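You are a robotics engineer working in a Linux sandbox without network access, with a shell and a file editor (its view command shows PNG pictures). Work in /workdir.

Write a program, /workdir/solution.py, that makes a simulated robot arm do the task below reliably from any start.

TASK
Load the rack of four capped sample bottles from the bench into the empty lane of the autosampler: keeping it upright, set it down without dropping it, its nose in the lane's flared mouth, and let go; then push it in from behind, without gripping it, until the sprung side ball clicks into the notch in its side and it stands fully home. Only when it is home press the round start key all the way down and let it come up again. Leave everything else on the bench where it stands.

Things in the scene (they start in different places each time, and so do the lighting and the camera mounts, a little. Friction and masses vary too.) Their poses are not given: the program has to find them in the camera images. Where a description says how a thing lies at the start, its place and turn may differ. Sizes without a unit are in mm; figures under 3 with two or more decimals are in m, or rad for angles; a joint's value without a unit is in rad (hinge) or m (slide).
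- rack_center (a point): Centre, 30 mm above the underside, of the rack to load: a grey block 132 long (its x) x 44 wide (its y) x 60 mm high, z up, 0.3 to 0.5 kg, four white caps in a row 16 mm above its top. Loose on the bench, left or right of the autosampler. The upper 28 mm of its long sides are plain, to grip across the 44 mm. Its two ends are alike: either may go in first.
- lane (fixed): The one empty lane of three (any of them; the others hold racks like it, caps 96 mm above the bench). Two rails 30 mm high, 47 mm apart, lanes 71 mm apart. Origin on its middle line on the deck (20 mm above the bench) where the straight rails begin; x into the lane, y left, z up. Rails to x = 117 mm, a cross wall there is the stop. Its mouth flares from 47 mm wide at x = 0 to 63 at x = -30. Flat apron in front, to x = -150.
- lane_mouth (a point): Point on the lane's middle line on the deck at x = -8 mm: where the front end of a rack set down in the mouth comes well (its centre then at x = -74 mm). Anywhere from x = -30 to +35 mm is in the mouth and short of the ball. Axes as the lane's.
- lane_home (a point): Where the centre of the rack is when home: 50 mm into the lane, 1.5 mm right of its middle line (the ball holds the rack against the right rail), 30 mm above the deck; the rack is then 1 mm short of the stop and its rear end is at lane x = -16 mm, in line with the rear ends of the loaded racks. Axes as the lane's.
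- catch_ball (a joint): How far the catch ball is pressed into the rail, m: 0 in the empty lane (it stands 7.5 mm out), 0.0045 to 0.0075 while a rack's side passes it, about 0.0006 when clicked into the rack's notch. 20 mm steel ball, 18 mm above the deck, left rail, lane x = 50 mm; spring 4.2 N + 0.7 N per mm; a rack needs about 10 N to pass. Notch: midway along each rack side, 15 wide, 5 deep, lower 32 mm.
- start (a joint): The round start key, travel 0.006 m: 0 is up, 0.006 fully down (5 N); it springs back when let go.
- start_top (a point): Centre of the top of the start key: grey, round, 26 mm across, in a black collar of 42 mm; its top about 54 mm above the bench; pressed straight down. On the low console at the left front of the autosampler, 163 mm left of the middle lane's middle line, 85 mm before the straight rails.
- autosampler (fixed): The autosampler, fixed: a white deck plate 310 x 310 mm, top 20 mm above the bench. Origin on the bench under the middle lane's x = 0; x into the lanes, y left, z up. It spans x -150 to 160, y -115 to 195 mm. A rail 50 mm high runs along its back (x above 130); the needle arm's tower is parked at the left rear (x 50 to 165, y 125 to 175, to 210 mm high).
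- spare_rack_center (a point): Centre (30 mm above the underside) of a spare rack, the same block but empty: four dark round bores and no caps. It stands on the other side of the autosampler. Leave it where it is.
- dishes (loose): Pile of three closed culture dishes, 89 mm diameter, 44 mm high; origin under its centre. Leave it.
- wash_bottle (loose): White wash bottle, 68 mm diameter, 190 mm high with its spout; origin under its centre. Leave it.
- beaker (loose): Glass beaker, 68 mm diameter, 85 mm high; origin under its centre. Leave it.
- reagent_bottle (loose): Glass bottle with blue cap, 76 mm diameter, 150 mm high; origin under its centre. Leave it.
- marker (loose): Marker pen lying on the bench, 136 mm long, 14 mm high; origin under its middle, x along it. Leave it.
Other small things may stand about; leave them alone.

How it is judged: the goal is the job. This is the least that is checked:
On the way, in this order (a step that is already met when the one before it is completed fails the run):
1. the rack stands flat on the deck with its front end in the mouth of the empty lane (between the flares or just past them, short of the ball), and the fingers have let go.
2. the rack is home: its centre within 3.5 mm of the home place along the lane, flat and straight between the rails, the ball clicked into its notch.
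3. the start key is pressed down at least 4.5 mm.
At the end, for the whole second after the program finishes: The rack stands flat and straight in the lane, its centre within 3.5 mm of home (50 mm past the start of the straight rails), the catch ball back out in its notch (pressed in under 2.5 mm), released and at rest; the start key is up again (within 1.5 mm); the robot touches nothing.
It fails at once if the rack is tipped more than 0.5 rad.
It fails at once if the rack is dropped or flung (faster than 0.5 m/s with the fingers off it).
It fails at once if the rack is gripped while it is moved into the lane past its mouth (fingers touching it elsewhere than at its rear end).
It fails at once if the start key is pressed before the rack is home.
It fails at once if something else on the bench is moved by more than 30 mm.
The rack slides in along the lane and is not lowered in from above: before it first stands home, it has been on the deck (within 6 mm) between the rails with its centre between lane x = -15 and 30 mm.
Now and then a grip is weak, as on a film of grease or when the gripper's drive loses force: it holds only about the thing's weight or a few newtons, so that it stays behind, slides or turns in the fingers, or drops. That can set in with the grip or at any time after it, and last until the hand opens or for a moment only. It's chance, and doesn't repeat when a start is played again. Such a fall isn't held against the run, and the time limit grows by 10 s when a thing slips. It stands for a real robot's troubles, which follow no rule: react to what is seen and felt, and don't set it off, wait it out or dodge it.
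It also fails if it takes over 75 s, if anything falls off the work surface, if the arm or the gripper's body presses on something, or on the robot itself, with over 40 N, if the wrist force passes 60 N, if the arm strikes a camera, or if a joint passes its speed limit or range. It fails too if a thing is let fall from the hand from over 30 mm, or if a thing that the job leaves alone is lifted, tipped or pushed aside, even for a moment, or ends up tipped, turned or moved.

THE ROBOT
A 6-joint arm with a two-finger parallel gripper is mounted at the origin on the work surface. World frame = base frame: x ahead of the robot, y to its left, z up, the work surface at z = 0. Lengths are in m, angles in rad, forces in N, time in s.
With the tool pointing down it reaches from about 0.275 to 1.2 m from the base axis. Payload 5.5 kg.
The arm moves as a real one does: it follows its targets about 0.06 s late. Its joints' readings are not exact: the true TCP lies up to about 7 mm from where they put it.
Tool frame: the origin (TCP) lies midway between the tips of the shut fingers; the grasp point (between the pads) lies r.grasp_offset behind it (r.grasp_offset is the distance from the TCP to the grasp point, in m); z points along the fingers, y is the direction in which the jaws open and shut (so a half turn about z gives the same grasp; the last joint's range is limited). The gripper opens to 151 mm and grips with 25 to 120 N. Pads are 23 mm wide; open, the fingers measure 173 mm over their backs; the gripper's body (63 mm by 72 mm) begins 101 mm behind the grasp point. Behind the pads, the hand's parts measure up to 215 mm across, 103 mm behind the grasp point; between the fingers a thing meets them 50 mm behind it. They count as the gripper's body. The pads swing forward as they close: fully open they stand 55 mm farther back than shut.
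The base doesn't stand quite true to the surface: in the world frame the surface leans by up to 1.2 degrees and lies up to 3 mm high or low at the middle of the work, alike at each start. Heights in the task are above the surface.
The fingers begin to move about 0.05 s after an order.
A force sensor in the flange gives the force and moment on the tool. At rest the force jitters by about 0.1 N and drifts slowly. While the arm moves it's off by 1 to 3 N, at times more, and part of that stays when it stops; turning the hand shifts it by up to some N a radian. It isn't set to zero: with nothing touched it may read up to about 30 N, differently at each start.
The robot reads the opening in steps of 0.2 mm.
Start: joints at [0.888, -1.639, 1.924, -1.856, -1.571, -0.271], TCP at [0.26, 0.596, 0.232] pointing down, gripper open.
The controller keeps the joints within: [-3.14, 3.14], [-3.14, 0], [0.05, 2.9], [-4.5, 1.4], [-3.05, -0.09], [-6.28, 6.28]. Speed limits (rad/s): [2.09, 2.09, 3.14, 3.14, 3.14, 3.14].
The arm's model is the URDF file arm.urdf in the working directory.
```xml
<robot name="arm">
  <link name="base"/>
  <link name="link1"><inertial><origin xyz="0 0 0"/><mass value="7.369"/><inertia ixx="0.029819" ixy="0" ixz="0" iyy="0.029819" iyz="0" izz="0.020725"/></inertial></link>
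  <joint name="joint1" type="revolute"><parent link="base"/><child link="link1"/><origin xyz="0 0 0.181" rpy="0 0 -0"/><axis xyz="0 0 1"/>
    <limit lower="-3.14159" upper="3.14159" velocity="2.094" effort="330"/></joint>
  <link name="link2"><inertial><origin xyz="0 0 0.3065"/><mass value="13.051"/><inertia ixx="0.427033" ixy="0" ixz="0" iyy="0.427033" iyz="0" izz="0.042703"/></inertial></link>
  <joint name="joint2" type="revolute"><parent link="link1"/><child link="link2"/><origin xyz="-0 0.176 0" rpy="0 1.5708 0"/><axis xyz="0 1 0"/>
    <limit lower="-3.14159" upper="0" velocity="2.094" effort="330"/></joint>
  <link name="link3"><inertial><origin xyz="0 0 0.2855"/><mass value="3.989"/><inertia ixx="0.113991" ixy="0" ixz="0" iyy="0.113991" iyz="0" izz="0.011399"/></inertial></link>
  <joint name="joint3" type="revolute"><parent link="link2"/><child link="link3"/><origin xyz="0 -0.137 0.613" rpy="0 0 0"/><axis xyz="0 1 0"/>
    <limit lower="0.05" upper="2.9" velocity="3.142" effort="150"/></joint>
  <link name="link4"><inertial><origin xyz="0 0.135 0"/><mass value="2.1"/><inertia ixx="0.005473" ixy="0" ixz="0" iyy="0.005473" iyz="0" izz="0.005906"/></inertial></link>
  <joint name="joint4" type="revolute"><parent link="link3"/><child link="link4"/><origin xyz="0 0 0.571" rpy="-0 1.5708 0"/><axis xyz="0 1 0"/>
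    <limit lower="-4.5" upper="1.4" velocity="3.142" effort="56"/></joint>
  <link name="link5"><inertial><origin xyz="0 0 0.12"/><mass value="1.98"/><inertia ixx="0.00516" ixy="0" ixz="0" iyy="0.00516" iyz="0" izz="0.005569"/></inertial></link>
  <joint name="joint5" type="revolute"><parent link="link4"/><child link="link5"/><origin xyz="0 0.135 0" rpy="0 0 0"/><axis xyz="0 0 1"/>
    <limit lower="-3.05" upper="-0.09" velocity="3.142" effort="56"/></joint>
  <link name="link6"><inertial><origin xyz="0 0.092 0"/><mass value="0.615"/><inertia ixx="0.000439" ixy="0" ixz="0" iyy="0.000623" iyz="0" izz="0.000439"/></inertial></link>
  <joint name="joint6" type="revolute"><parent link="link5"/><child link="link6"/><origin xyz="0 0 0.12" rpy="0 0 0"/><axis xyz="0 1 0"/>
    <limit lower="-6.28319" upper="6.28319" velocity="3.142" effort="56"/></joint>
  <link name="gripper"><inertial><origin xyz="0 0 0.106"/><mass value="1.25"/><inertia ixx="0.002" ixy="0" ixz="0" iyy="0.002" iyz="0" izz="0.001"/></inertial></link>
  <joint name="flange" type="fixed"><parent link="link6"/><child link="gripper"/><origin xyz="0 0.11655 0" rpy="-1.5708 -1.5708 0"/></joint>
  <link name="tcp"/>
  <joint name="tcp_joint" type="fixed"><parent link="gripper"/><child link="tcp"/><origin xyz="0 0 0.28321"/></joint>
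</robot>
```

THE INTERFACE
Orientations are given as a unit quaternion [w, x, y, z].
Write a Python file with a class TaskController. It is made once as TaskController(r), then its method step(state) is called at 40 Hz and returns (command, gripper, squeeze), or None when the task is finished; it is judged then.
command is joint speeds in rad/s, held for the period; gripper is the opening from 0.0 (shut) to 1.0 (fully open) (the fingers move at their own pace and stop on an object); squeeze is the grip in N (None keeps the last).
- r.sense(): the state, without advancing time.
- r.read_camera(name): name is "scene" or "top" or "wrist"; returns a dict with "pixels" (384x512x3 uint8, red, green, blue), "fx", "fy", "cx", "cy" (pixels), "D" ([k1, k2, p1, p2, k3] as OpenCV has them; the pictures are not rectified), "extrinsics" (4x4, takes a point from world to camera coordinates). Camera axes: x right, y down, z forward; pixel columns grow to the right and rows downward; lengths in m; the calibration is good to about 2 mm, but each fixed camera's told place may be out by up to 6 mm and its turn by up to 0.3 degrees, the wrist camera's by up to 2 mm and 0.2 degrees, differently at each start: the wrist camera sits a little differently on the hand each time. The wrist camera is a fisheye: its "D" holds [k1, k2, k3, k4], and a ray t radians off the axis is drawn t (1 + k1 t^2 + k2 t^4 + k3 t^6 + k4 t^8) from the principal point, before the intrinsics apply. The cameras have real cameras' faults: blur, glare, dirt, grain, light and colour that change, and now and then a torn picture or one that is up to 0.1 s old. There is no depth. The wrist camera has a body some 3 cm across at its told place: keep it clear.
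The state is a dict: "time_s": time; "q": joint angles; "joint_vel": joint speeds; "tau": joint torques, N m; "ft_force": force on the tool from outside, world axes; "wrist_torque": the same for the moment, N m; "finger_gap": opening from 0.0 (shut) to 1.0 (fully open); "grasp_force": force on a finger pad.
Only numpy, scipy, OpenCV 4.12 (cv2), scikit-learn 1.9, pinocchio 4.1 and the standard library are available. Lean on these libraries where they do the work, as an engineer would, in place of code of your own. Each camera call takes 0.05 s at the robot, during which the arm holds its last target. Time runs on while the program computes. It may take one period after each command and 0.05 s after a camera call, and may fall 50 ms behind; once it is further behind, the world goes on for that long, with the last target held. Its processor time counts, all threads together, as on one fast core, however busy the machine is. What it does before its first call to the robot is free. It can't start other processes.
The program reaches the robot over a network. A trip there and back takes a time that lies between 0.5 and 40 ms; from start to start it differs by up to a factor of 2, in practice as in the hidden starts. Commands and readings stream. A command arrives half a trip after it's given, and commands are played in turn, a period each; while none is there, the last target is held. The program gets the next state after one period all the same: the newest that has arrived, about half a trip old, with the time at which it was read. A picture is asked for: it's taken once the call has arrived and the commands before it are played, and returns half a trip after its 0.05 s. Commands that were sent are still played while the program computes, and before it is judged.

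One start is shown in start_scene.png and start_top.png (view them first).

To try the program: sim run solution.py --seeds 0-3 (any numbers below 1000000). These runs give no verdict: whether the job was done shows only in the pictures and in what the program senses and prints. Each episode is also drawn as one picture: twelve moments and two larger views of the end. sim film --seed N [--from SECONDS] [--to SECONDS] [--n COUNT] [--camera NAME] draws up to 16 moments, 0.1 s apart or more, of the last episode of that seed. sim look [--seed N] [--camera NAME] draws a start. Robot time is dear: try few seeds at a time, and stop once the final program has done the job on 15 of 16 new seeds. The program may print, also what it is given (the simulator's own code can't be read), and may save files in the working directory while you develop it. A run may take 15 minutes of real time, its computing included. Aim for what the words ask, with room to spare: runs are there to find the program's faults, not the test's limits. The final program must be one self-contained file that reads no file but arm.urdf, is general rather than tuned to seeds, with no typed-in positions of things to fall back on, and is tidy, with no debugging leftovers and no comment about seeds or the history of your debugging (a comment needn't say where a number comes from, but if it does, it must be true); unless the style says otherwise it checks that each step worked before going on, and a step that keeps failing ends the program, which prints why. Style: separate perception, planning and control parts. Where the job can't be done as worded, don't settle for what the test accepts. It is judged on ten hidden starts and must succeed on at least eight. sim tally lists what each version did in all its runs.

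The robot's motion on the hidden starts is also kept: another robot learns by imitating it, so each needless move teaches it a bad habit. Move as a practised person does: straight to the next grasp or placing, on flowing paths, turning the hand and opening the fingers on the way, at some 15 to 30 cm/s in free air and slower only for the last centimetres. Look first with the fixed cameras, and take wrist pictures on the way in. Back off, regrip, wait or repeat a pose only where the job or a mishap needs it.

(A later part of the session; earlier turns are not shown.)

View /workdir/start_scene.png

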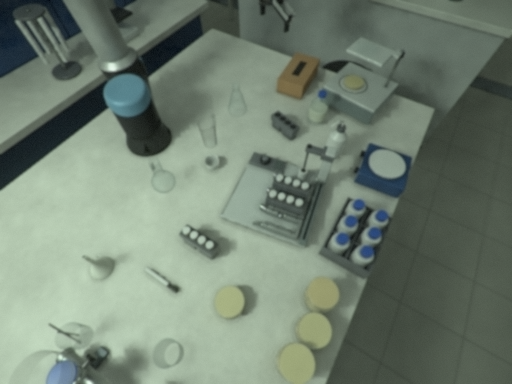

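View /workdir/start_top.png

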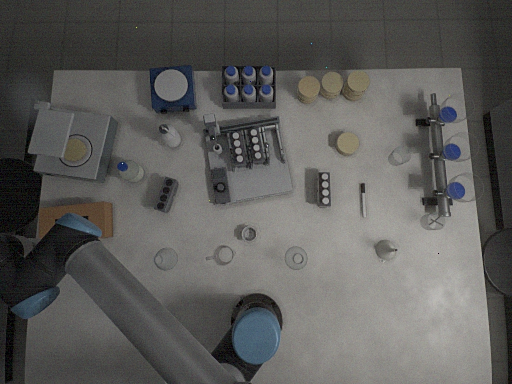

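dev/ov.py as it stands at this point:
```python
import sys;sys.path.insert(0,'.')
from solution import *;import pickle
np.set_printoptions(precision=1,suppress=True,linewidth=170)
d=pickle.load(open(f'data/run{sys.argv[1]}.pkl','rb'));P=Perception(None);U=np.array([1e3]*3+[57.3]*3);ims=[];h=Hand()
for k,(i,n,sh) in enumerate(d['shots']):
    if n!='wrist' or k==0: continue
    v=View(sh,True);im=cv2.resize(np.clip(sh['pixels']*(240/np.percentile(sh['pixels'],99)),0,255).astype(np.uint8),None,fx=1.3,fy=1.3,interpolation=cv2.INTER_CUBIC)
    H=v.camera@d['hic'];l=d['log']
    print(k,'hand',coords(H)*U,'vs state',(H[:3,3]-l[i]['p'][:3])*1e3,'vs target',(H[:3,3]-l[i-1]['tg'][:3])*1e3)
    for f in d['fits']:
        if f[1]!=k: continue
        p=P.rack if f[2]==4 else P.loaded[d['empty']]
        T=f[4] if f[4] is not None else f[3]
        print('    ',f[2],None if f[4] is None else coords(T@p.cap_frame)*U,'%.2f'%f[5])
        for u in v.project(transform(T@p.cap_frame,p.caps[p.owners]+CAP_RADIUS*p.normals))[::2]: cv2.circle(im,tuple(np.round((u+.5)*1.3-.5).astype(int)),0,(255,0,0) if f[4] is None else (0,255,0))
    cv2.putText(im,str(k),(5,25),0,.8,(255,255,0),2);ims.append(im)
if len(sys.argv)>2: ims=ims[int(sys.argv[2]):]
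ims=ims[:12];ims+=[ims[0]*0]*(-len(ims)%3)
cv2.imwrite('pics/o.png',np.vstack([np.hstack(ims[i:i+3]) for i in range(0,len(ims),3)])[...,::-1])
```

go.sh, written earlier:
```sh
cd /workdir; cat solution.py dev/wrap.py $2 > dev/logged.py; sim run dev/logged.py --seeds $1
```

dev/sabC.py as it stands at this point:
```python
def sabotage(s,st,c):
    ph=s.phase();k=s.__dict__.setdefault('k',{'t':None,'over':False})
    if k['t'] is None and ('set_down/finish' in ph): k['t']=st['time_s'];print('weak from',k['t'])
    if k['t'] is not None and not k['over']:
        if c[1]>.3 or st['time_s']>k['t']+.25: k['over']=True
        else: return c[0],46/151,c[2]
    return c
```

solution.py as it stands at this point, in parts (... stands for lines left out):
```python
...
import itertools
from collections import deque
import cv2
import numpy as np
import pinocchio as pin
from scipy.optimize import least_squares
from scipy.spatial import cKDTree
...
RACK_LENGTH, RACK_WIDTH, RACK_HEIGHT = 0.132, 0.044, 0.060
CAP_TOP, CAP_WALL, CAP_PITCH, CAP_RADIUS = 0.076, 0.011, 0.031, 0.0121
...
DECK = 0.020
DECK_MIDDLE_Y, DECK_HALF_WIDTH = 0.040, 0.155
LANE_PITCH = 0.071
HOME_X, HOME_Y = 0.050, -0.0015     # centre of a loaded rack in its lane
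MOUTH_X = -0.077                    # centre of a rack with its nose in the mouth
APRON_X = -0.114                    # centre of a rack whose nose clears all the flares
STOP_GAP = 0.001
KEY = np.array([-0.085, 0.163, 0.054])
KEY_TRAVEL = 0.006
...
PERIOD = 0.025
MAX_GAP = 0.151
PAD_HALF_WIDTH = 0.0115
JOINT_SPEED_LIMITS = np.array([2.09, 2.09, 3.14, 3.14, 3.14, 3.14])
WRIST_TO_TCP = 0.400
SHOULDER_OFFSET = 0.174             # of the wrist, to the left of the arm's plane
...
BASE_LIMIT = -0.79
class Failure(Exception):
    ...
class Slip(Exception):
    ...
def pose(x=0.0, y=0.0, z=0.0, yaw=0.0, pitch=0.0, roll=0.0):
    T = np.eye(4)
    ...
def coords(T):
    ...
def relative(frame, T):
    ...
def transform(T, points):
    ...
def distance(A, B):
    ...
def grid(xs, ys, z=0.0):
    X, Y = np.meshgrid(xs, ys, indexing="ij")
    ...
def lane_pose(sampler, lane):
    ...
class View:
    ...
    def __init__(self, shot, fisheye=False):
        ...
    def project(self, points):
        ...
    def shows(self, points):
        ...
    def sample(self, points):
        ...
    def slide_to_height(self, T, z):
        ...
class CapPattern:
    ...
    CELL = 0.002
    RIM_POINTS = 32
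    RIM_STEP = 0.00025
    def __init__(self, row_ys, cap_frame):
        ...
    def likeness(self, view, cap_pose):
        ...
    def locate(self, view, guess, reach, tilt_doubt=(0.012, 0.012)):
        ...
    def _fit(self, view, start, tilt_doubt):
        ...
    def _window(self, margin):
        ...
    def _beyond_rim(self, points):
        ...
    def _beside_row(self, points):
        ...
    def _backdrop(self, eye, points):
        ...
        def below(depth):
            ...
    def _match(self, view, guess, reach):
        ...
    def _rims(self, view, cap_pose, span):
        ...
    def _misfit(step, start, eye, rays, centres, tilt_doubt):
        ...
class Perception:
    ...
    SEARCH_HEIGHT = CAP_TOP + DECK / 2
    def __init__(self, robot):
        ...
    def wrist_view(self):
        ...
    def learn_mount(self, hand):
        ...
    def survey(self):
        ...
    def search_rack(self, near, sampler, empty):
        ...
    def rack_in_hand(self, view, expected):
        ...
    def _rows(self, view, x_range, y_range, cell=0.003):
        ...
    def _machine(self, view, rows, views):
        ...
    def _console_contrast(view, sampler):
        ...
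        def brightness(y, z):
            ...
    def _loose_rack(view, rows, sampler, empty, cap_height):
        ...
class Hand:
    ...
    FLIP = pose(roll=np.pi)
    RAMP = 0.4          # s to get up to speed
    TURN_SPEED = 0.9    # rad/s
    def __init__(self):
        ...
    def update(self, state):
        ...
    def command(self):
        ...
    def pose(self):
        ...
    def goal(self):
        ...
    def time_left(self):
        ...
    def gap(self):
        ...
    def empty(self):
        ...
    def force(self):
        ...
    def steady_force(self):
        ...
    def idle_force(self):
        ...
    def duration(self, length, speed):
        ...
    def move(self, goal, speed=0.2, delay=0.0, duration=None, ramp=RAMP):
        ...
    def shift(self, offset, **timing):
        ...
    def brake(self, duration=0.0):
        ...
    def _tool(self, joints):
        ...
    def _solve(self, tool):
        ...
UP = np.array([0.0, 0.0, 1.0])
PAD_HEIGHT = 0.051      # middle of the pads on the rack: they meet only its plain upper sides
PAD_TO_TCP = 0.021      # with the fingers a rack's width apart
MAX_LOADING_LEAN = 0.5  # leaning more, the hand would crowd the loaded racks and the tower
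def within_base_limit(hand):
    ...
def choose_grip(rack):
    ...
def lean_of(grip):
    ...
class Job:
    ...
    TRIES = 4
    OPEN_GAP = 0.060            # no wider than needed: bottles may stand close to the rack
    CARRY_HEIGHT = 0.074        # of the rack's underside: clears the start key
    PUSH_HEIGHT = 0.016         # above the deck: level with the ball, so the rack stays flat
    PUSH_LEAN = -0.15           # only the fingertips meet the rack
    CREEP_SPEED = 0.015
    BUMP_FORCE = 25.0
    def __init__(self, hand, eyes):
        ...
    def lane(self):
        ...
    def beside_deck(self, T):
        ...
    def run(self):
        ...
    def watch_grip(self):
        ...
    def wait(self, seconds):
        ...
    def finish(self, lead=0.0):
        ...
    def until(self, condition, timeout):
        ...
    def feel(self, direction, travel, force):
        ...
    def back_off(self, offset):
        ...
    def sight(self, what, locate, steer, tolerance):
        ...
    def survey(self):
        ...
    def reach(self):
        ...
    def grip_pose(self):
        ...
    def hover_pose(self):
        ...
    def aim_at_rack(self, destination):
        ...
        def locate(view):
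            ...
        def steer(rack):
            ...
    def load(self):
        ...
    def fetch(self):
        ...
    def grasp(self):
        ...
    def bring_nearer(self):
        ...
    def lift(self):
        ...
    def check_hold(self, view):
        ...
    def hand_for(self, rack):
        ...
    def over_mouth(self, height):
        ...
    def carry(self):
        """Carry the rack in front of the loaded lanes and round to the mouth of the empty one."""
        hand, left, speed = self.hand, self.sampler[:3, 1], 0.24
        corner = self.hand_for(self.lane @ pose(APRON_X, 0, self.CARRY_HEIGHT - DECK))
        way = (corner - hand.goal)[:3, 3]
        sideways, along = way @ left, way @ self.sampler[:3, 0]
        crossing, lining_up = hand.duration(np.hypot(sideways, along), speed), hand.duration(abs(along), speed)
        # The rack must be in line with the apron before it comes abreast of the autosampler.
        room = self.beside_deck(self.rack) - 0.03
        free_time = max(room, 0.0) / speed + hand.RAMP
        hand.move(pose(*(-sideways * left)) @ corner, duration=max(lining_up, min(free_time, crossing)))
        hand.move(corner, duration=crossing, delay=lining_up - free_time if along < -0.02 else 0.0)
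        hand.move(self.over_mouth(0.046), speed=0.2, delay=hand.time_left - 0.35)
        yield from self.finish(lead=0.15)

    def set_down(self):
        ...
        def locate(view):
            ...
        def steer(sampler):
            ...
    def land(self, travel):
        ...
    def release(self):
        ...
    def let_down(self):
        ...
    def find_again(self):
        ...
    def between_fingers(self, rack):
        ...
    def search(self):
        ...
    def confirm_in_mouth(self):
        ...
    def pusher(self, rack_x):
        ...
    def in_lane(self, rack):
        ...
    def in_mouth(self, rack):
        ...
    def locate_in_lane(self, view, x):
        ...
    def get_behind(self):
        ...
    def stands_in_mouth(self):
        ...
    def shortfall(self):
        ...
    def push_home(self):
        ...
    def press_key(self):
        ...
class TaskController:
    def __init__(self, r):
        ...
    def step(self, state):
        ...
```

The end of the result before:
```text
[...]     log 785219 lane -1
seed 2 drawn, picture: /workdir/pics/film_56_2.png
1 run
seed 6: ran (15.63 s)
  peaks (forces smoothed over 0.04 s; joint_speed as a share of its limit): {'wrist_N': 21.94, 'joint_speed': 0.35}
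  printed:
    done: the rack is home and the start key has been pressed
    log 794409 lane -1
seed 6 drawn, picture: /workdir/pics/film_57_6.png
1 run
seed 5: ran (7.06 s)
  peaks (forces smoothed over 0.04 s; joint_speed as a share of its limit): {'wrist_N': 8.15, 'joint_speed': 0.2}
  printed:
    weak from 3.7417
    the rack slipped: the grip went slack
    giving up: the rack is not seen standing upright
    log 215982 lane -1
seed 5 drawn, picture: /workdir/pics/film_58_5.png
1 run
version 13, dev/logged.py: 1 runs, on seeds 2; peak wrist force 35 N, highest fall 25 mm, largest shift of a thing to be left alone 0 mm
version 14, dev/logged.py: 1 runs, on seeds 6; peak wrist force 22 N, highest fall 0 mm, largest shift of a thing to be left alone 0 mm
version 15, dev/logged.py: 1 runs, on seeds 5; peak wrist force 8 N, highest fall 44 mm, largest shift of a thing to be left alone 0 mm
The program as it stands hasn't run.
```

```bash
cd /workdir; python3 dev/an.py 215982; python3 dev/an.py 785219; python3 dev/an.py 794409 | tail -14; python3 dev/ov.py 215982 > /dev/null
```

View /workdir/pics/o.png

```text
0 0.00 reach/finish/wait [-389.2  650.7  220.7   71.2   -0.    -0. ] gap 151.1
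68 1.86 reach/aim_at_rack/sight/wait [-200.6  503.1  152.2    8.6   -0.    -0. ] gap 60.1
      fit 3 4 [-194.8  502.8  -19.8    6.9   -0.4    0. ] [   5.7   -1.2 -172.    -1.8   -0.4    0. ] 0.96 0.040
75 2.08 load/fetch/grasp/finish/wait [-198.7  503.3  118.4    8.1   -0.2    0. ] gap 60.1
      fit 4 4 [-195.5  502.6  -20.     6.7   -0.3    0. ] [   2.6   -1.2 -138.4   -1.4   -0.2   -0. ] 0.97 0.056
105 2.89 load/fetch/grasp/until [-196.   502.3   12.3    6.7   -0.3   -0. ] gap 60.1
112 3.07 load/fetch/lift/wait [-195.7  502.6   10.     6.7   -0.3    0. ] gap 43.2
125 3.39 load/fetch/carry/finish/wait [-196.4  502.    25.1    6.7   -0.2   -0. ] gap 43.2
      fit 5 4 [-195.8  501.   -13.5    6.5   -0.4   -0. ] [  0.3  -1.1 -29.8  -0.2  -0.1  -0. ] 0.98 0.056
140 3.82 load/let_down/until [-183.4  472.4   81.     5.8   -0.3    0. ] gap 43.9
154 4.17 load/let_down/release/until [-171.7  443.4   83.8    4.8   -0.2    0. ] gap 44.0
159 4.29 load/find_again/search/finish/wait [-171.8  443.5   83.8    4.8   -0.2    0. ] gap 54.4
      fit 6 4 None None 0.48 0.080
185 4.99 load/find_again/search/wait [-171.4  443.7  139.3    4.8   -0.1    0. ] gap 60.1
205 5.76  [-171.8  443.5  140.     4.8    0.    -0. ] gap 60.1
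0 0.00 reach/finish/wait [-402.6  660.3  220.8   76.1    0.6    1.1] gap 151.1
76 2.06 reach/aim_at_rack/sight/wait [-141.5  361.4  148.6    2.     1.2   -0.3] gap 60.1
      fit 3 4 [-149.4  354.4  -19.4    3.2    1.    -0.3] [  -4.7   -5.9 -166.7    1.2   -0.2   -0. ] 0.95 0.064
83 2.29 load/fetch/grasp/finish/wait [-143.4  359.3  115.7    2.5    1.1   -0.3] gap 60.1
      fit 4 4 [-149.2  354.5  -18.6    3.     0.8   -0.3] [  -3.5   -3.9 -134.3    0.5   -0.3   -0. ] 0.96 0.056
112 3.07 load/fetch/grasp/until [-149.   354.6   13.9    3.     0.8   -0.3] gap 60.1
119 3.24 load/fetch/lift/wait [-148.7  354.7   11.4    3.     0.8   -0.3] gap 43.2
132 3.57 load/fetch/carry/finish/wait [-149.2  354.5   26.7    3.     0.9   -0.3] gap 43.1
      fit 5 4 [-147.5  353.4   -2.8    3.    -0.5   -0.3] [  2.1  -1.  -29.4   0.   -1.4  -0. ] 0.96 0.056
186 4.97 load/let_down/until [-109.9   91.5   85.5   -0.     2.6   -0.3] gap 44.0
200 5.33 load/let_down/release/until [-109.7   61.6   85.8   -0.     2.6   -0.3] gap 44.0
205 5.45 load/find_again/search/finish/wait [-109.7   61.7   85.8   -0.     2.6   -0.3] gap 54.4
      fit 6 4 None None 0.00 0.020
231 6.15 load/find_again/finish/wait [-108.2   61.9  141.6   -0.     1.1   -0.3] gap 60.1
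      fit 7 4 [-124.    63.9    5.3   -5.4   -1.2   -0.4] [ -13.1    2.7 -136.5   -5.4   -2.3    0. ] 1.00 0.047
244 6.53 load/find_again/aim_at_rack/sight/wait [-114.9   63.1  125.6   -2.5    0.    -0.4] gap 60.1
      fit 8 4 [-124.1   63.9    5.7   -5.4   -1.1   -0.4] [  -9.1    1.2 -119.9   -2.9   -1.1   -0. ] 0.97 0.064
251 6.76 load/fetch/grasp/finish/wait [-122.4   64.4  107.9   -5.    -0.9   -0.4] gap 60.1
      fit 9 4 [-124.2   63.9    5.2   -5.3   -1.2   -0.4] [  -3.4    0.1 -102.6   -0.3   -0.3   -0. ] 0.98 0.056
281 7.56 load/fetch/grasp/until [-125.1   64.3   37.6   -5.3   -1.2   -0.4] gap 60.1
288 7.73 load/fetch/lift/wait [-124.8   64.2   35.2   -5.3   -1.2   -0.4] gap 43.1
301 8.06 load/fetch/carry/finish/wait [-125.2   64.5   51.2   -5.3   -1.1   -0.4] gap 43.1
      fit 10 4 [-127.6   63.4   19.4   -5.4    0.2   -0.4] [ -3.   -1.2 -32.9  -0.1   1.4  -0. ] 0.97 0.048
329 8.82 load/fetch/set_down/sight/wait [-78.5   1.9  82.7   0.   -0.2  -0.3] gap 43.1
      fit 11 4 [-82.3   0.5  49.5  -0.1   1.7  -0.3] [ -3.9  -1.1 -33.2  -0.1   1.8  -0. ] 0.98 0.052
      fit 11 8 [  0.8  67.8 -16.5   0.1   0.4  -0.8] None 1.00 0.072
336 9.04 load/fetch/set_down/land/feel [-70.1   1.2  79.1   0.1  -0.5  -0.4] gap 43.1
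      fit 12 4 [-73.3  -0.3  45.9   0.    1.1  -0.5] [ -3.4  -1.1 -32.9  -0.1   1.6  -0. ] 0.98 0.044
      fit 12 8 [  0.2  70.  -18.8   0.    0.2  -0.2] None 1.00 0.068
374 10.05 load/fetch/set_down/land/release/until [-74.5   0.4  35.8   0.1  -1.3  -0.2] gap 43.1
379 10.18 load/get_behind/finish/wait [-74.2   0.2  35.6   0.1  -1.4  -0.2] gap 53.5
412 11.00 load/get_behind/wait [-167.8   -1.6   37.5    0.    -7.7   -1.1] gap 60.1
417 11.12 push_home/finish/wait [-168.7   -1.7   37.1    0.1   -7.7   -1.2] gap 49.7
      fit 13 4 [-76.4  -0.7   1.1   0.    0.4  -0.2] [ 86.6   1.9 -48.    0.1   8.1   1. ] 1.00 0.060
424 11.35 push_home/feel [-168.7   -1.8   28.     0.1   -7.7   -1.2] gap 13.7
524 13.85 push_home/back_off [-25.1  -1.7  17.3   0.1  -8.3  -0.2] gap 0.0
532 14.05 press_key/finish/wait [-27.8  -1.7  17.6   0.1  -8.4  -0.2] gap 0.0
      fit 14 8 [ -0.  71. -20.   0.   0.   0.] None 1.00 0.068
      fit 14 4 [49.9 -2.   0.   0.   0.2 -0. ] [ 74.8  -0.2 -28.8  -0.    8.6   0.2] 1.00 0.048
602 15.86 press_key/feel [-84.9 234.1  46.7   0.   -0.    0. ] gap 0.0
634 16.66 press_key/back_off [-85.  233.9  29.4  -0.   -0.   -0. ] gap 0.0
642 16.86 press_key/finish/wait [-85.1 234.   32.   -0.    0.   -0. ] gap 0.0
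663 17.38  [-84.7 234.   79.2   0.   -0.    0. ] gap 0.0
262 6.97 load/fetch/set_down/land/release/until [-76.    0.7  35.1   0.    0.2  -0. ] gap 43.1
267 7.10 load/get_behind/finish/wait [-75.8   0.6  34.9   0.    0.2  -0. ] gap 53.5
300 7.92 load/get_behind/wait [-167.8   -1.1   36.3   -0.    -7.4   -0.9] gap 60.1
305 8.05 push_home/finish/wait [-168.7   -1.2   35.9    0.    -7.4   -1. ] gap 49.7
      fit 8 4 [-76.9   0.1   0.9  -0.1   0.7  -0. ] [ 86.5   2.1 -46.6   0.1   8.1   1. ] 1.00 0.036
312 8.28 push_home/feel [-168.6   -1.3   27.2    0.    -7.4   -1. ] gap 13.7
405 10.60 push_home/back_off [-27.3  -1.2  16.8   0.   -8.2  -0. ] gap 0.0
413 10.80 press_key/finish/wait [-30.1  -1.3  17.    0.   -8.3  -0. ] gap -0.0
      fit 9 8 [ -0.  71. -20.   0.   0.   0.] None 1.00 0.080
      fit 9 4 [49.1 -1.9  0.7 -0.1  0.8  0. ] [ 76.5  -0.6 -27.6  -0.1   9.1   0. ] 0.97 0.052
483 12.61 press_key/feel [-84.9 234.1  46.8   0.   -0.    0. ] gap 0.0
523 13.61 press_key/back_off [-84.9 233.9  26.4   0.   -0.   -0. ] gap 0.0
531 13.81 press_key/finish/wait [-85.  233.9  29.   -0.    0.   -0. ] gap 0.0
552 14.33  [-84.7 234.   76.3   0.   -0.   -0. ] gap 0.0
```

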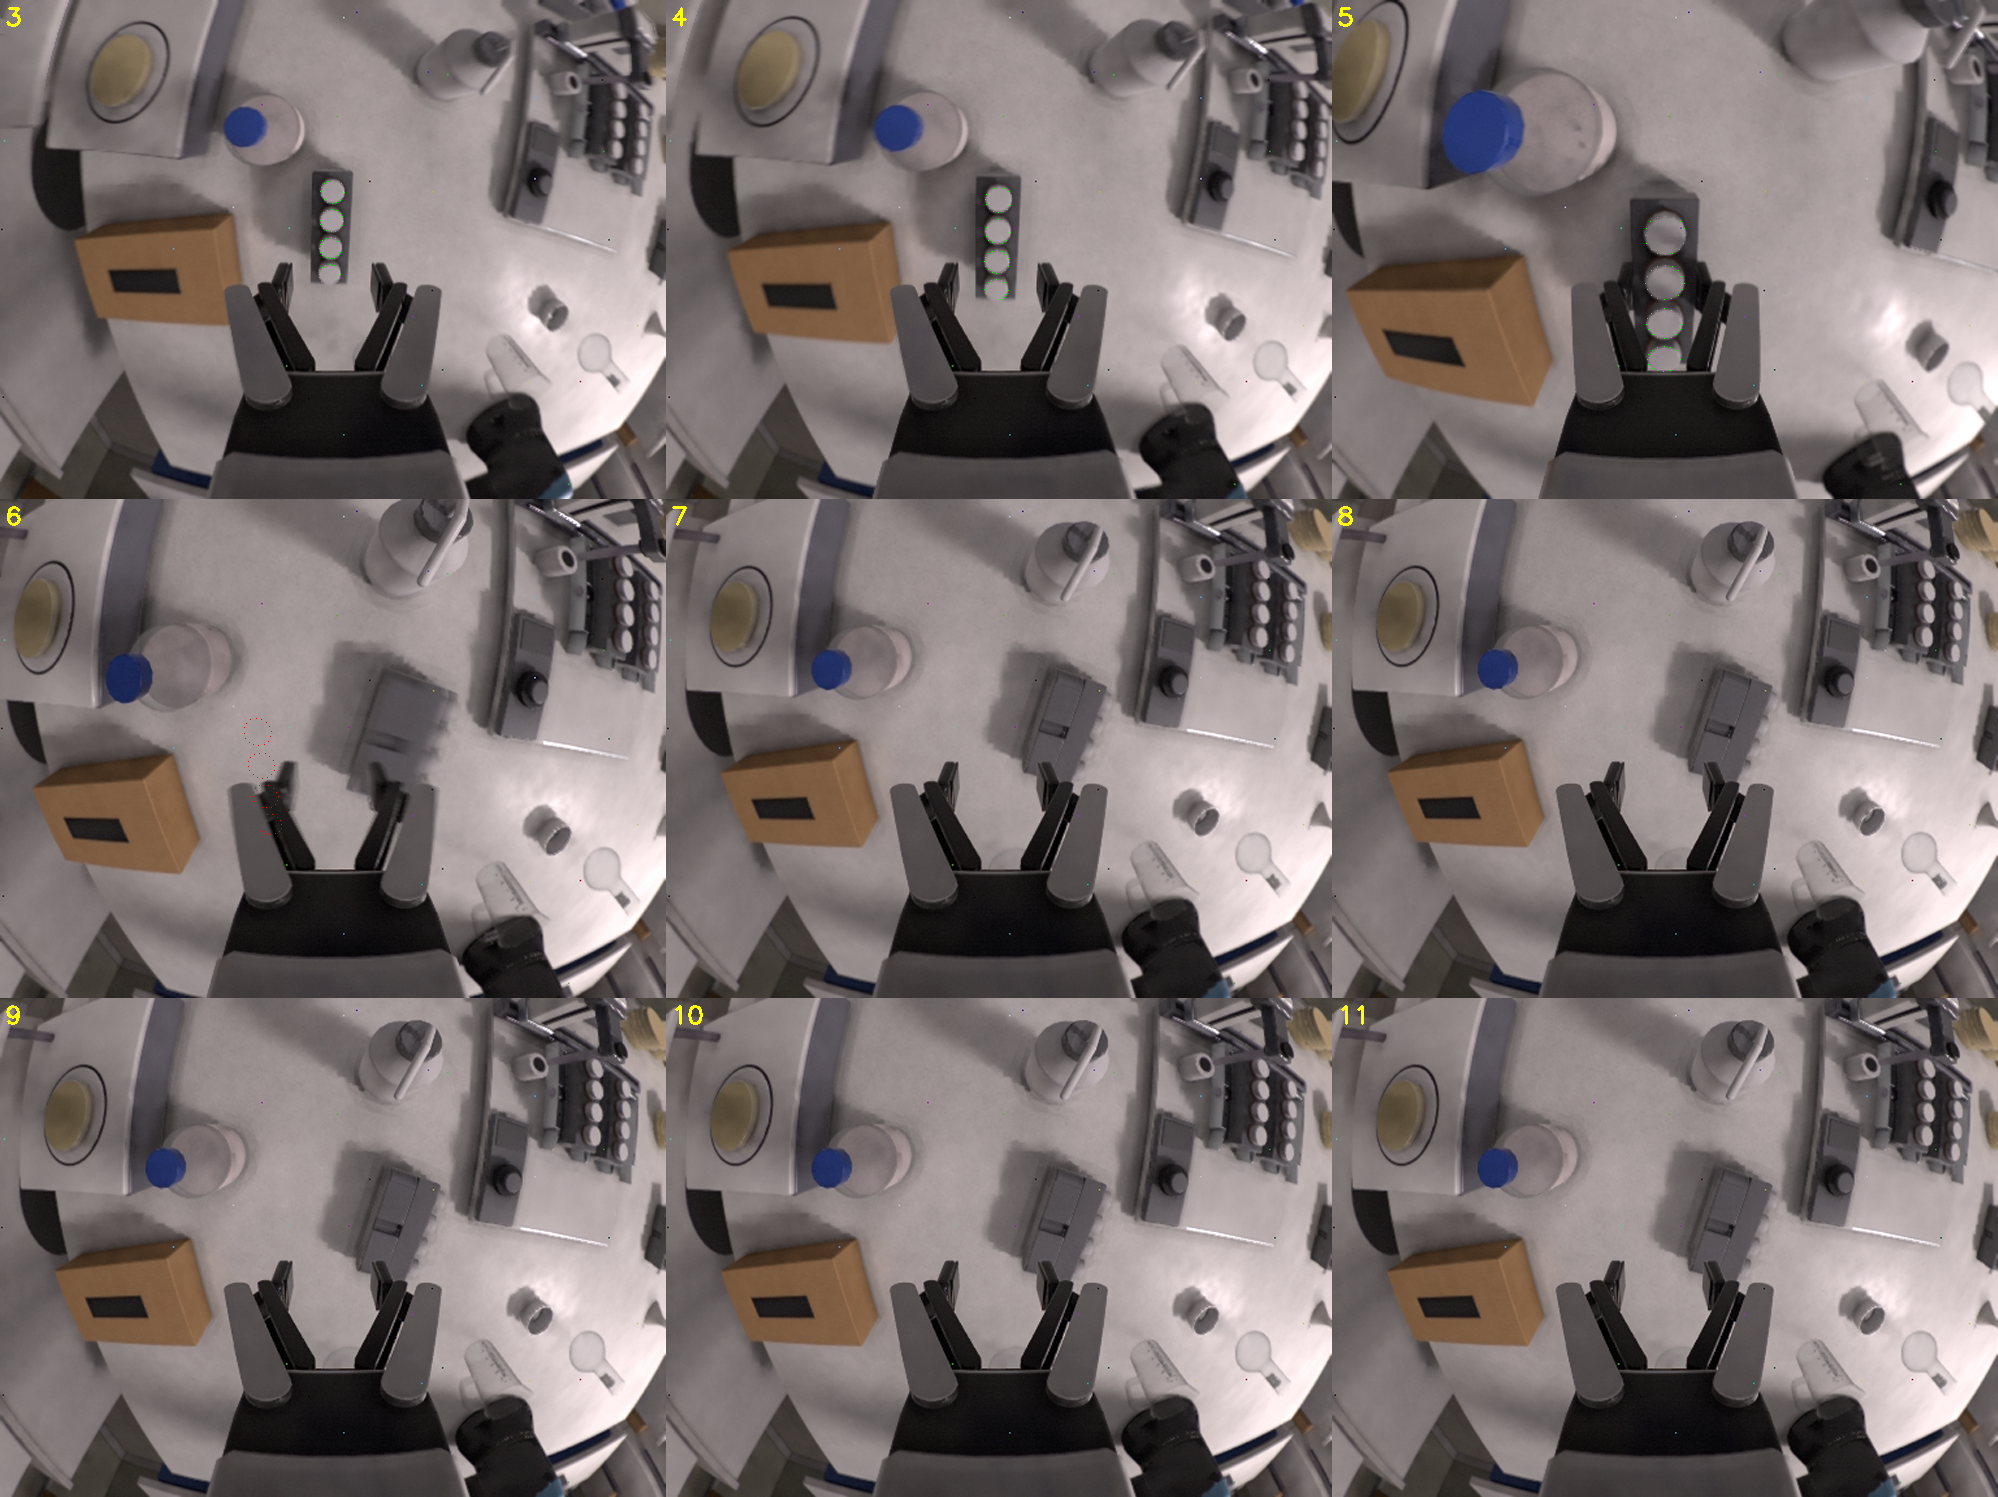

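```bash
cd /workdir; python3 dev/an.py 785219 >/dev/null; cp pics/plot.png pics/plota.png; sed -i 's/self.sampler\[:3, 1\], 0.24$/self.sampler[:3, 1], 0.2/' solution.py; grep -n "sampler\[:3, 1\], 0.2" solution.py
sed -i "s/'set_down\/finish' in ph/'set_down\/land' in ph and s.hand.time_left<1.45/" dev/sabC.py
cp dev/sabA.py dev/sabE.py; cat >> dev/sabE.py <<'E'
_up=Hand.update
_K=[]
def _u(h,st):
    if 43.6<st['finger_gap']*151<44.6 and h.opening==0 and st['time_s']<5: st=dict(st,grasp_force=28.)
    _up(h,st)
Hand.update=_u
E
sh dev/go.sh 6 dev/sabC.py; sh dev/go.sh 5 dev/sabE.py; sh dev/go.sh 0;  sim tally | tail -4; for n in 794409 215982 862241; do echo; python3 dev/an.py $n | cut -c1-150; done
```

View /workdir/pics/plota.png

View /workdir/pics/plot.png

```text
742:        hand, left, speed = self.hand, self.sampler[:3, 1], 0.2
seed 6: ran (17.87 s)
  peaks (forces smoothed over 0.04 s; joint_speed as a share of its limit): {'wrist_N': 24.31, 'joint_speed': 0.36}
  printed:
    weak from 6.725
    the rack slipped: it left the fingers
    done: the rack is home and the start key has been pressed
    log 794409 lane -1
seed 6 drawn, picture: /workdir/pics/film_59_6.png
1 run
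seed 5: ran (8.26 s)
  peaks (forces smoothed over 0.04 s; joint_speed as a share of its limit): {'wrist_N': 8.15, 'joint_speed': 0.19}
  printed:
    weak from 3.0667
    the rack slipped: it left the fingers
    giving up: the rack is not seen standing upright
    log 215982 lane -1
seed 5 drawn, picture: /workdir/pics/film_60_5.png
1 run
seed 0: ran (21.27 s)
  peaks (forces smoothed over 0.04 s; joint_speed as a share of its limit): {'wrist_N': 28.22, 'joint_speed': 0.41}
  printed:
    done: the rack is home and the start key has been pressed
    log 862241 lane -1
seed 0 drawn, picture: /workdir/pics/film_61_0.png
1 run
version 16, dev/logged.py: 1 runs, on seeds 6; peak wrist force 24 N, highest fall 5 mm, largest shift of a thing to be left alone 0 mm
version 17, dev/logged.py: 1 runs, on seeds 5; peak wrist force 8 N, highest fall 0 mm, largest shift of a thing to be left alone 0 mm
version 18, dev/logged.py: 1 runs, on seeds 0; peak wrist force 28 N, highest fall 0 mm, largest shift of a thing to be left alone 0 mm
The program as it stands hasn't run.

0 0.00 reach/finish/wait [-350.5  699.1  217.4   69.5    0.7    1.1] gap 151.1
66 1.81 reach/aim_at_rack/sight/wait [-107.6  477.1  144.8    8.6    1.3   -0.1] gap 60.1
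      fit 3 4 [-104.   477.3  -22.     8.     1.1   -0.1] [   7.3   -0.1 -166.7   -0.7   -0.2    0. ] 0.89 0.052
73 2.04 load/fetch/grasp/finish/wait [-105.7  477.6  112.3    8.4    1.2   -0.1] gap 60.1
      fit 4 4 [-103.3  477.4  -20.1    8.1    0.7   -0.1] [   5.1   -0.3 -132.3   -0.3   -0.4   -0. ] 0.85 0.056
102 2.82 load/fetch/grasp/until [-103.2  477.3   12.3    8.1    0.8   -0.1] gap 60.1
109 2.99 load/fetch/lift/wait [-102.9  477.5    9.8    8.1    0.8   -0.1] gap 43.1
122 3.32 load/fetch/carry/finish/wait [-103.2  477.3   25.1    8.1    0.8   -0.2] gap 43.1
      fit 5 4 [-104.2  475.8   -7.3    8.     0.8   -0.2] [ -0.7  -1.3 -32.5  -0.1  -0.   -0. ] 0.85 0.056
235 6.19 load/fetch/set_down/sight/wait [-76.4   3.6  82.1   0.7   1.3  -0.3] gap 43.1
      fit 6 4 [-78.    2.3  49.8   0.6   1.5  -0.3] [ -0.9  -1.2 -32.4  -0.1   0.2   0. ] 0.91 0.048
      fit 6 8 [  0.9  69.2 -18.1   0.4   1.    0. ] None 0.93 0.072
242 6.42 load/fetch/set_down/land/feel [-68.2   3.   78.7   0.7   1.2  -0.2] gap 43.1
      fit 7 4 [-69.2   1.8  47.    0.6   1.3  -0.2] [ -0.4  -1.1 -31.8  -0.1   0.    0. ] 0.92 0.052
      fit 7 8 [ -0.1  70.7 -19.6   0.1   0.5   0.1] None 0.98 0.072
256 6.83 load/let_down/until [-74.6  -0.4  56.7   0.4   0.7   0.1] gap 45.9
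270 7.17 load/let_down/land/feel [-74.9   0.   57.2   0.3   0.5   0.1] gap 41.8
274 7.28 load/let_down/land/release/until [-74.8  -0.   57.1   0.3   0.5   0.1] gap 41.8
279 7.40 load/find_again/search/finish/wait [-75.1   0.2  56.8   0.3   0.6   0.1] gap 52.2
      fit 8 4 None None 0.00 0.024
312 8.28 load/get_behind/finish/wait [-73.    0.5 141.8   0.3   1.2  -0.3] gap 60.1
      fit 9 4 [-72.5  -1.4   6.    0.3  -0.7  -0.3] [   3.3   -1.2 -136.     0.    -1.9    0. ] 0.97 0.052
      fit 10 8 [  0.3  71.2 -20.2   0.1   0.4   0.2] None 1.00 0.060
345 9.21 load/get_behind/wait [-165.1   -0.4  144.4    0.1   -7.3   -0.8] gap 60.1
350 9.33 push_home/finish/wait [-166.1   -0.4  144.2    0.1   -7.3   -0.9] gap 49.7
      fit 11 4 [-75.5  -0.5   0.9   0.2   0.6   0.2] [  71.7    2.3 -153.6    0.2    7.9    1.1] 0.94 0.048
396 10.54 push_home/feel [-168.7   -1.    24.4    0.1   -7.2   -0.9] gap 0.0
489 12.87 push_home/back_off [-27.3  -0.8  15.5   0.1  -8.2   0.2] gap 0.0
497 13.07 press_key/finish/wait [-30.   -0.8  15.7   0.1  -8.2   0.2] gap 0.0
      fit 12 8 [ -0.  71. -20.   0.  -0.   0.] None 1.00 0.052
      fit 12 4 [49.  -1.7  0.   0.   1.1  0. ] [ 76.   -1.1 -26.9  -0.1   9.3  -0.2] 1.00 0.048
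567 14.87 press_key/feel [-84.9 234.1  46.8   0.   -0.   -0. ] gap 0.0
606 15.84 press_key/back_off [-85.  233.9  26.8   0.   -0.   -0. ] gap 0.0
614 16.04 press_key/finish/wait [-85.1 234.   29.4  -0.    0.   -0. ] gap 0.0
635 16.57  [-84.7 234.   76.6   0.   -0.   -0. ] gap 0.0

0 0.00 reach/finish/wait [-389.2  650.7  220.7   71.2   -0.    -0. ] gap 151.1
68 1.86 reach/aim_at_rack/sight/wait [-200.6  503.1  152.2    8.6   -0.    -0. ] gap 60.1
      fit 3 4 [-194.8  502.8  -19.8    6.9   -0.4    0. ] [   5.7   -1.2 -172.    -1.8   -0.4    0. ] 0.96 0.044
75 2.08 load/fetch/grasp/finish/wait [-198.7  503.3  118.4    8.1   -0.2    0. ] gap 60.1
      fit 4 4 [-195.5  502.6  -20.     6.7   -0.3    0. ] [   2.6   -1.2 -138.4   -1.4   -0.2   -0. ] 0.97 0.036
105 2.89 load/fetch/grasp/until [-196.   502.3   12.3    6.7   -0.3   -0. ] gap 60.1
112 3.07 load/fetch/lift/wait [-195.7  502.6   10.     6.7   -0.3    0. ] gap 43.2
125 3.39 load/fetch/carry/finish/wait [-196.2  502.2   25.4    6.7   -0.3   -0. ] gap 44.2
      fit 5 4 [-193.5  501.5  -19.4    6.7   -1.6   -0. ] [  2.3  -1.1 -36.   -0.   -1.3  -0. ] 1.00 0.052
189 5.04 load/let_down/until [-115.5  236.8   90.     0.     1.3    0. ] gap 44.2
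203 5.39 load/let_down/release/until [-115.5  212.4   90.     0.     1.3    0. ] gap 44.2
208 5.52 load/find_again/search/finish/wait [-115.5  212.5   90.     0.     1.3    0. ] gap 54.4
      fit 6 4 None None 0.00 0.028
233 6.19 load/find_again/search/wait [-115.2  212.5  139.2    0.    -0.1    0. ] gap 60.1
253 6.96  [-115.5  212.5  140.     0.     0.    -0. ] gap 60.1

0 0.00 reach/finish/wait [-441.7  647.1  217.7   77.7    0.6    0.9] gap 151.1
152 3.96 reach/aim_at_rack/sight/wait [ -85.9 -250.9  217.2  -10.1   48.4   -0.9] gap 60.1
      fit 3 4 [-128.2 -254.8  -18.8   -8.3    0.8   -0.6] [ 149.4   -8.3 -187.3    1.7  -47.6   -1.3] 1.00 0.051
159 4.19 load/fetch/grasp/finish/wait [ -87.8 -253.6  206.9   -9.9   49.    -0.9] gap 60.1
      fit 4 4 [-128.  -254.7  -18.2   -8.1    0.9   -0.6] [ 144.    -5.1 -177.5    1.6  -48.1   -1.2] 0.97 0.036
210 5.52 load/fetch/grasp/until [ -98.8 -258.3   21.1   -8.8   50.2   -0.9] gap 60.1
217 5.69 load/fetch/bring_nearer/finish/wait [ -98.6 -258.4   18.5   -8.8   50.2   -0.9] gap 43.4
274 7.12 load/fetch/bring_nearer/land/feel [ -70.6 -110.1   42.8    0.4   50.3   -0.6] gap 42.0
304 7.87 load/fetch/bring_nearer/land/release/until [ -71.3 -110.3   17.3    0.4   50.3   -0.6] gap 42.0
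309 7.99 load/fetch/bring_nearer/finish/wait [ -71.2 -110.3   17.1    0.4   50.3   -0.6] gap 52.2
353 9.09 load/fetch/bring_nearer/aim_at_rack/sight/wait [ -99.3 -110.7   11.1    0.8    6.8   -0.4] gap 60.1
      fit 5 4 [-102.9 -111.9  -22.8    1.     0.4   -0.4] [  0.4  -1.  -34.1   0.1  -6.4  -0. ] 0.93 0.064
      fit 6 4 [ -98.8 -112.   -19.2    1.     0.8   -0.4] [  5.9  -0.5 -27.6   0.1  -3.    0. ] 0.98 0.064
367 9.55 load/fetch/grasp/finish/wait [-101.7 -111.7    8.9    1.     3.5   -0.4] gap 60.1
      fit 7 4 [ -97.2 -111.8  -17.6    1.1    0.6   -0.4] [  6.1  -0.  -26.2   0.1  -2.9  -0. ] 1.00 0.056
371 9.70 load/fetch/grasp/until [ -99.2 -111.8   11.     1.     3.1   -0.4] gap 60.1
378 9.88 load/fetch/lift/wait [ -97.6 -111.7   12.6    1.1    2.8   -0.4] gap 43.2
391 10.20 load/fetch/carry/finish/wait [ -98.1 -111.1   27.2    1.1    2.9   -0.4] gap 43.2
      fit 8 4 [ -96.  -112.4   -2.1    1.    -0.2   -0.4] [  3.6  -1.1 -29.2  -0.1  -3.1   0. ] 1.00 0.056
432 11.28 load/fetch/set_down/sight/wait [-89.4   0.2  76.4   0.9   4.2  -0.4] gap 43.2
      fit 9 4 [-87.   -1.1  46.8   0.9   1.1  -0.4] [  3.6  -1.2 -29.2  -0.1  -3.1   0. ] 1.00 0.056
      fit 9 8 [  0.7  68.6 -16.6   0.2   0.8  -0.5] None 0.94 0.084
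      fit 10 4 [-76.8  -1.5  43.7   0.5   0.8  -0.4] [  4.1  -1.1 -28.7  -0.1  -3.3   0. ] 1.00 0.044
      fit 10 8 [  3.   72.9 -23.5  -0.   -0.5   0.8] None 0.86 0.068
446 11.73 load/fetch/set_down/land/feel [-77.   -0.2  68.6   0.2   3.8  -0.3] gap 43.2
      fit 11 4 [-74.8  -1.5  39.8   0.1   0.4  -0.3] [  4.1  -1.1 -28.6  -0.1  -3.3   0. ] 1.00 0.052
      fit 11 8 [  0.4  70.2 -18.6  -0.    0.2  -0.4] None 1.00 0.080
481 12.67 load/fetch/set_down/land/release/until [-79.2   0.7  31.7   0.    3.5  -0.4] gap 43.2
486 12.79 load/get_behind/finish/wait [-79.    0.6  31.5   0.    3.5  -0.4] gap 53.6
518 13.59 load/get_behind/wait [-167.9   -1.    33.     0.    -8.2   -0.4] gap 60.1
523 13.72 push_home/finish/wait [-168.8   -1.3   32.6    0.    -8.4   -0.4] gap 49.7
      fit 12 4 [-76.8  -0.1   0.4   0.   -0.   -0.4] [ 86.3   1.4 -45.3   0.1   8.4   0. ] 0.99 0.056
528 13.89 push_home/feel [-168.6   -1.4   27.6    0.    -8.4   -0.4] gap 21.7
624 16.29 push_home/back_off [-26.2  -1.3  17.7   0.   -8.3  -0.4] gap 0.0
632 16.49 press_key/finish/wait [-29.   -1.4  18.    0.   -8.4  -0.4] gap 0.0
      fit 13 8 [ -0.  71. -20.   0.   0.   0.] None 1.00 0.052
      fit 13 4 [50.1 -1.9  0.2 -0.   0.   0. ] [ 75.7  -0.4 -29.1   0.    8.4   0.4] 1.00 0.036
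702 18.29 press_key/feel [-84.9 234.1  46.8   0.   -0.    0. ] gap 0.0
740 19.24 press_key/back_off [-84.9 233.9  27.3  -0.   -0.   -0. ] gap 0.0
748 19.44 press_key/finish/wait [-85.  234.   29.8  -0.    0.   -0. ] gap 0.0
769 19.97  [-84.7 234.   77.1   0.   -0.    0. ] gap 0.0
```

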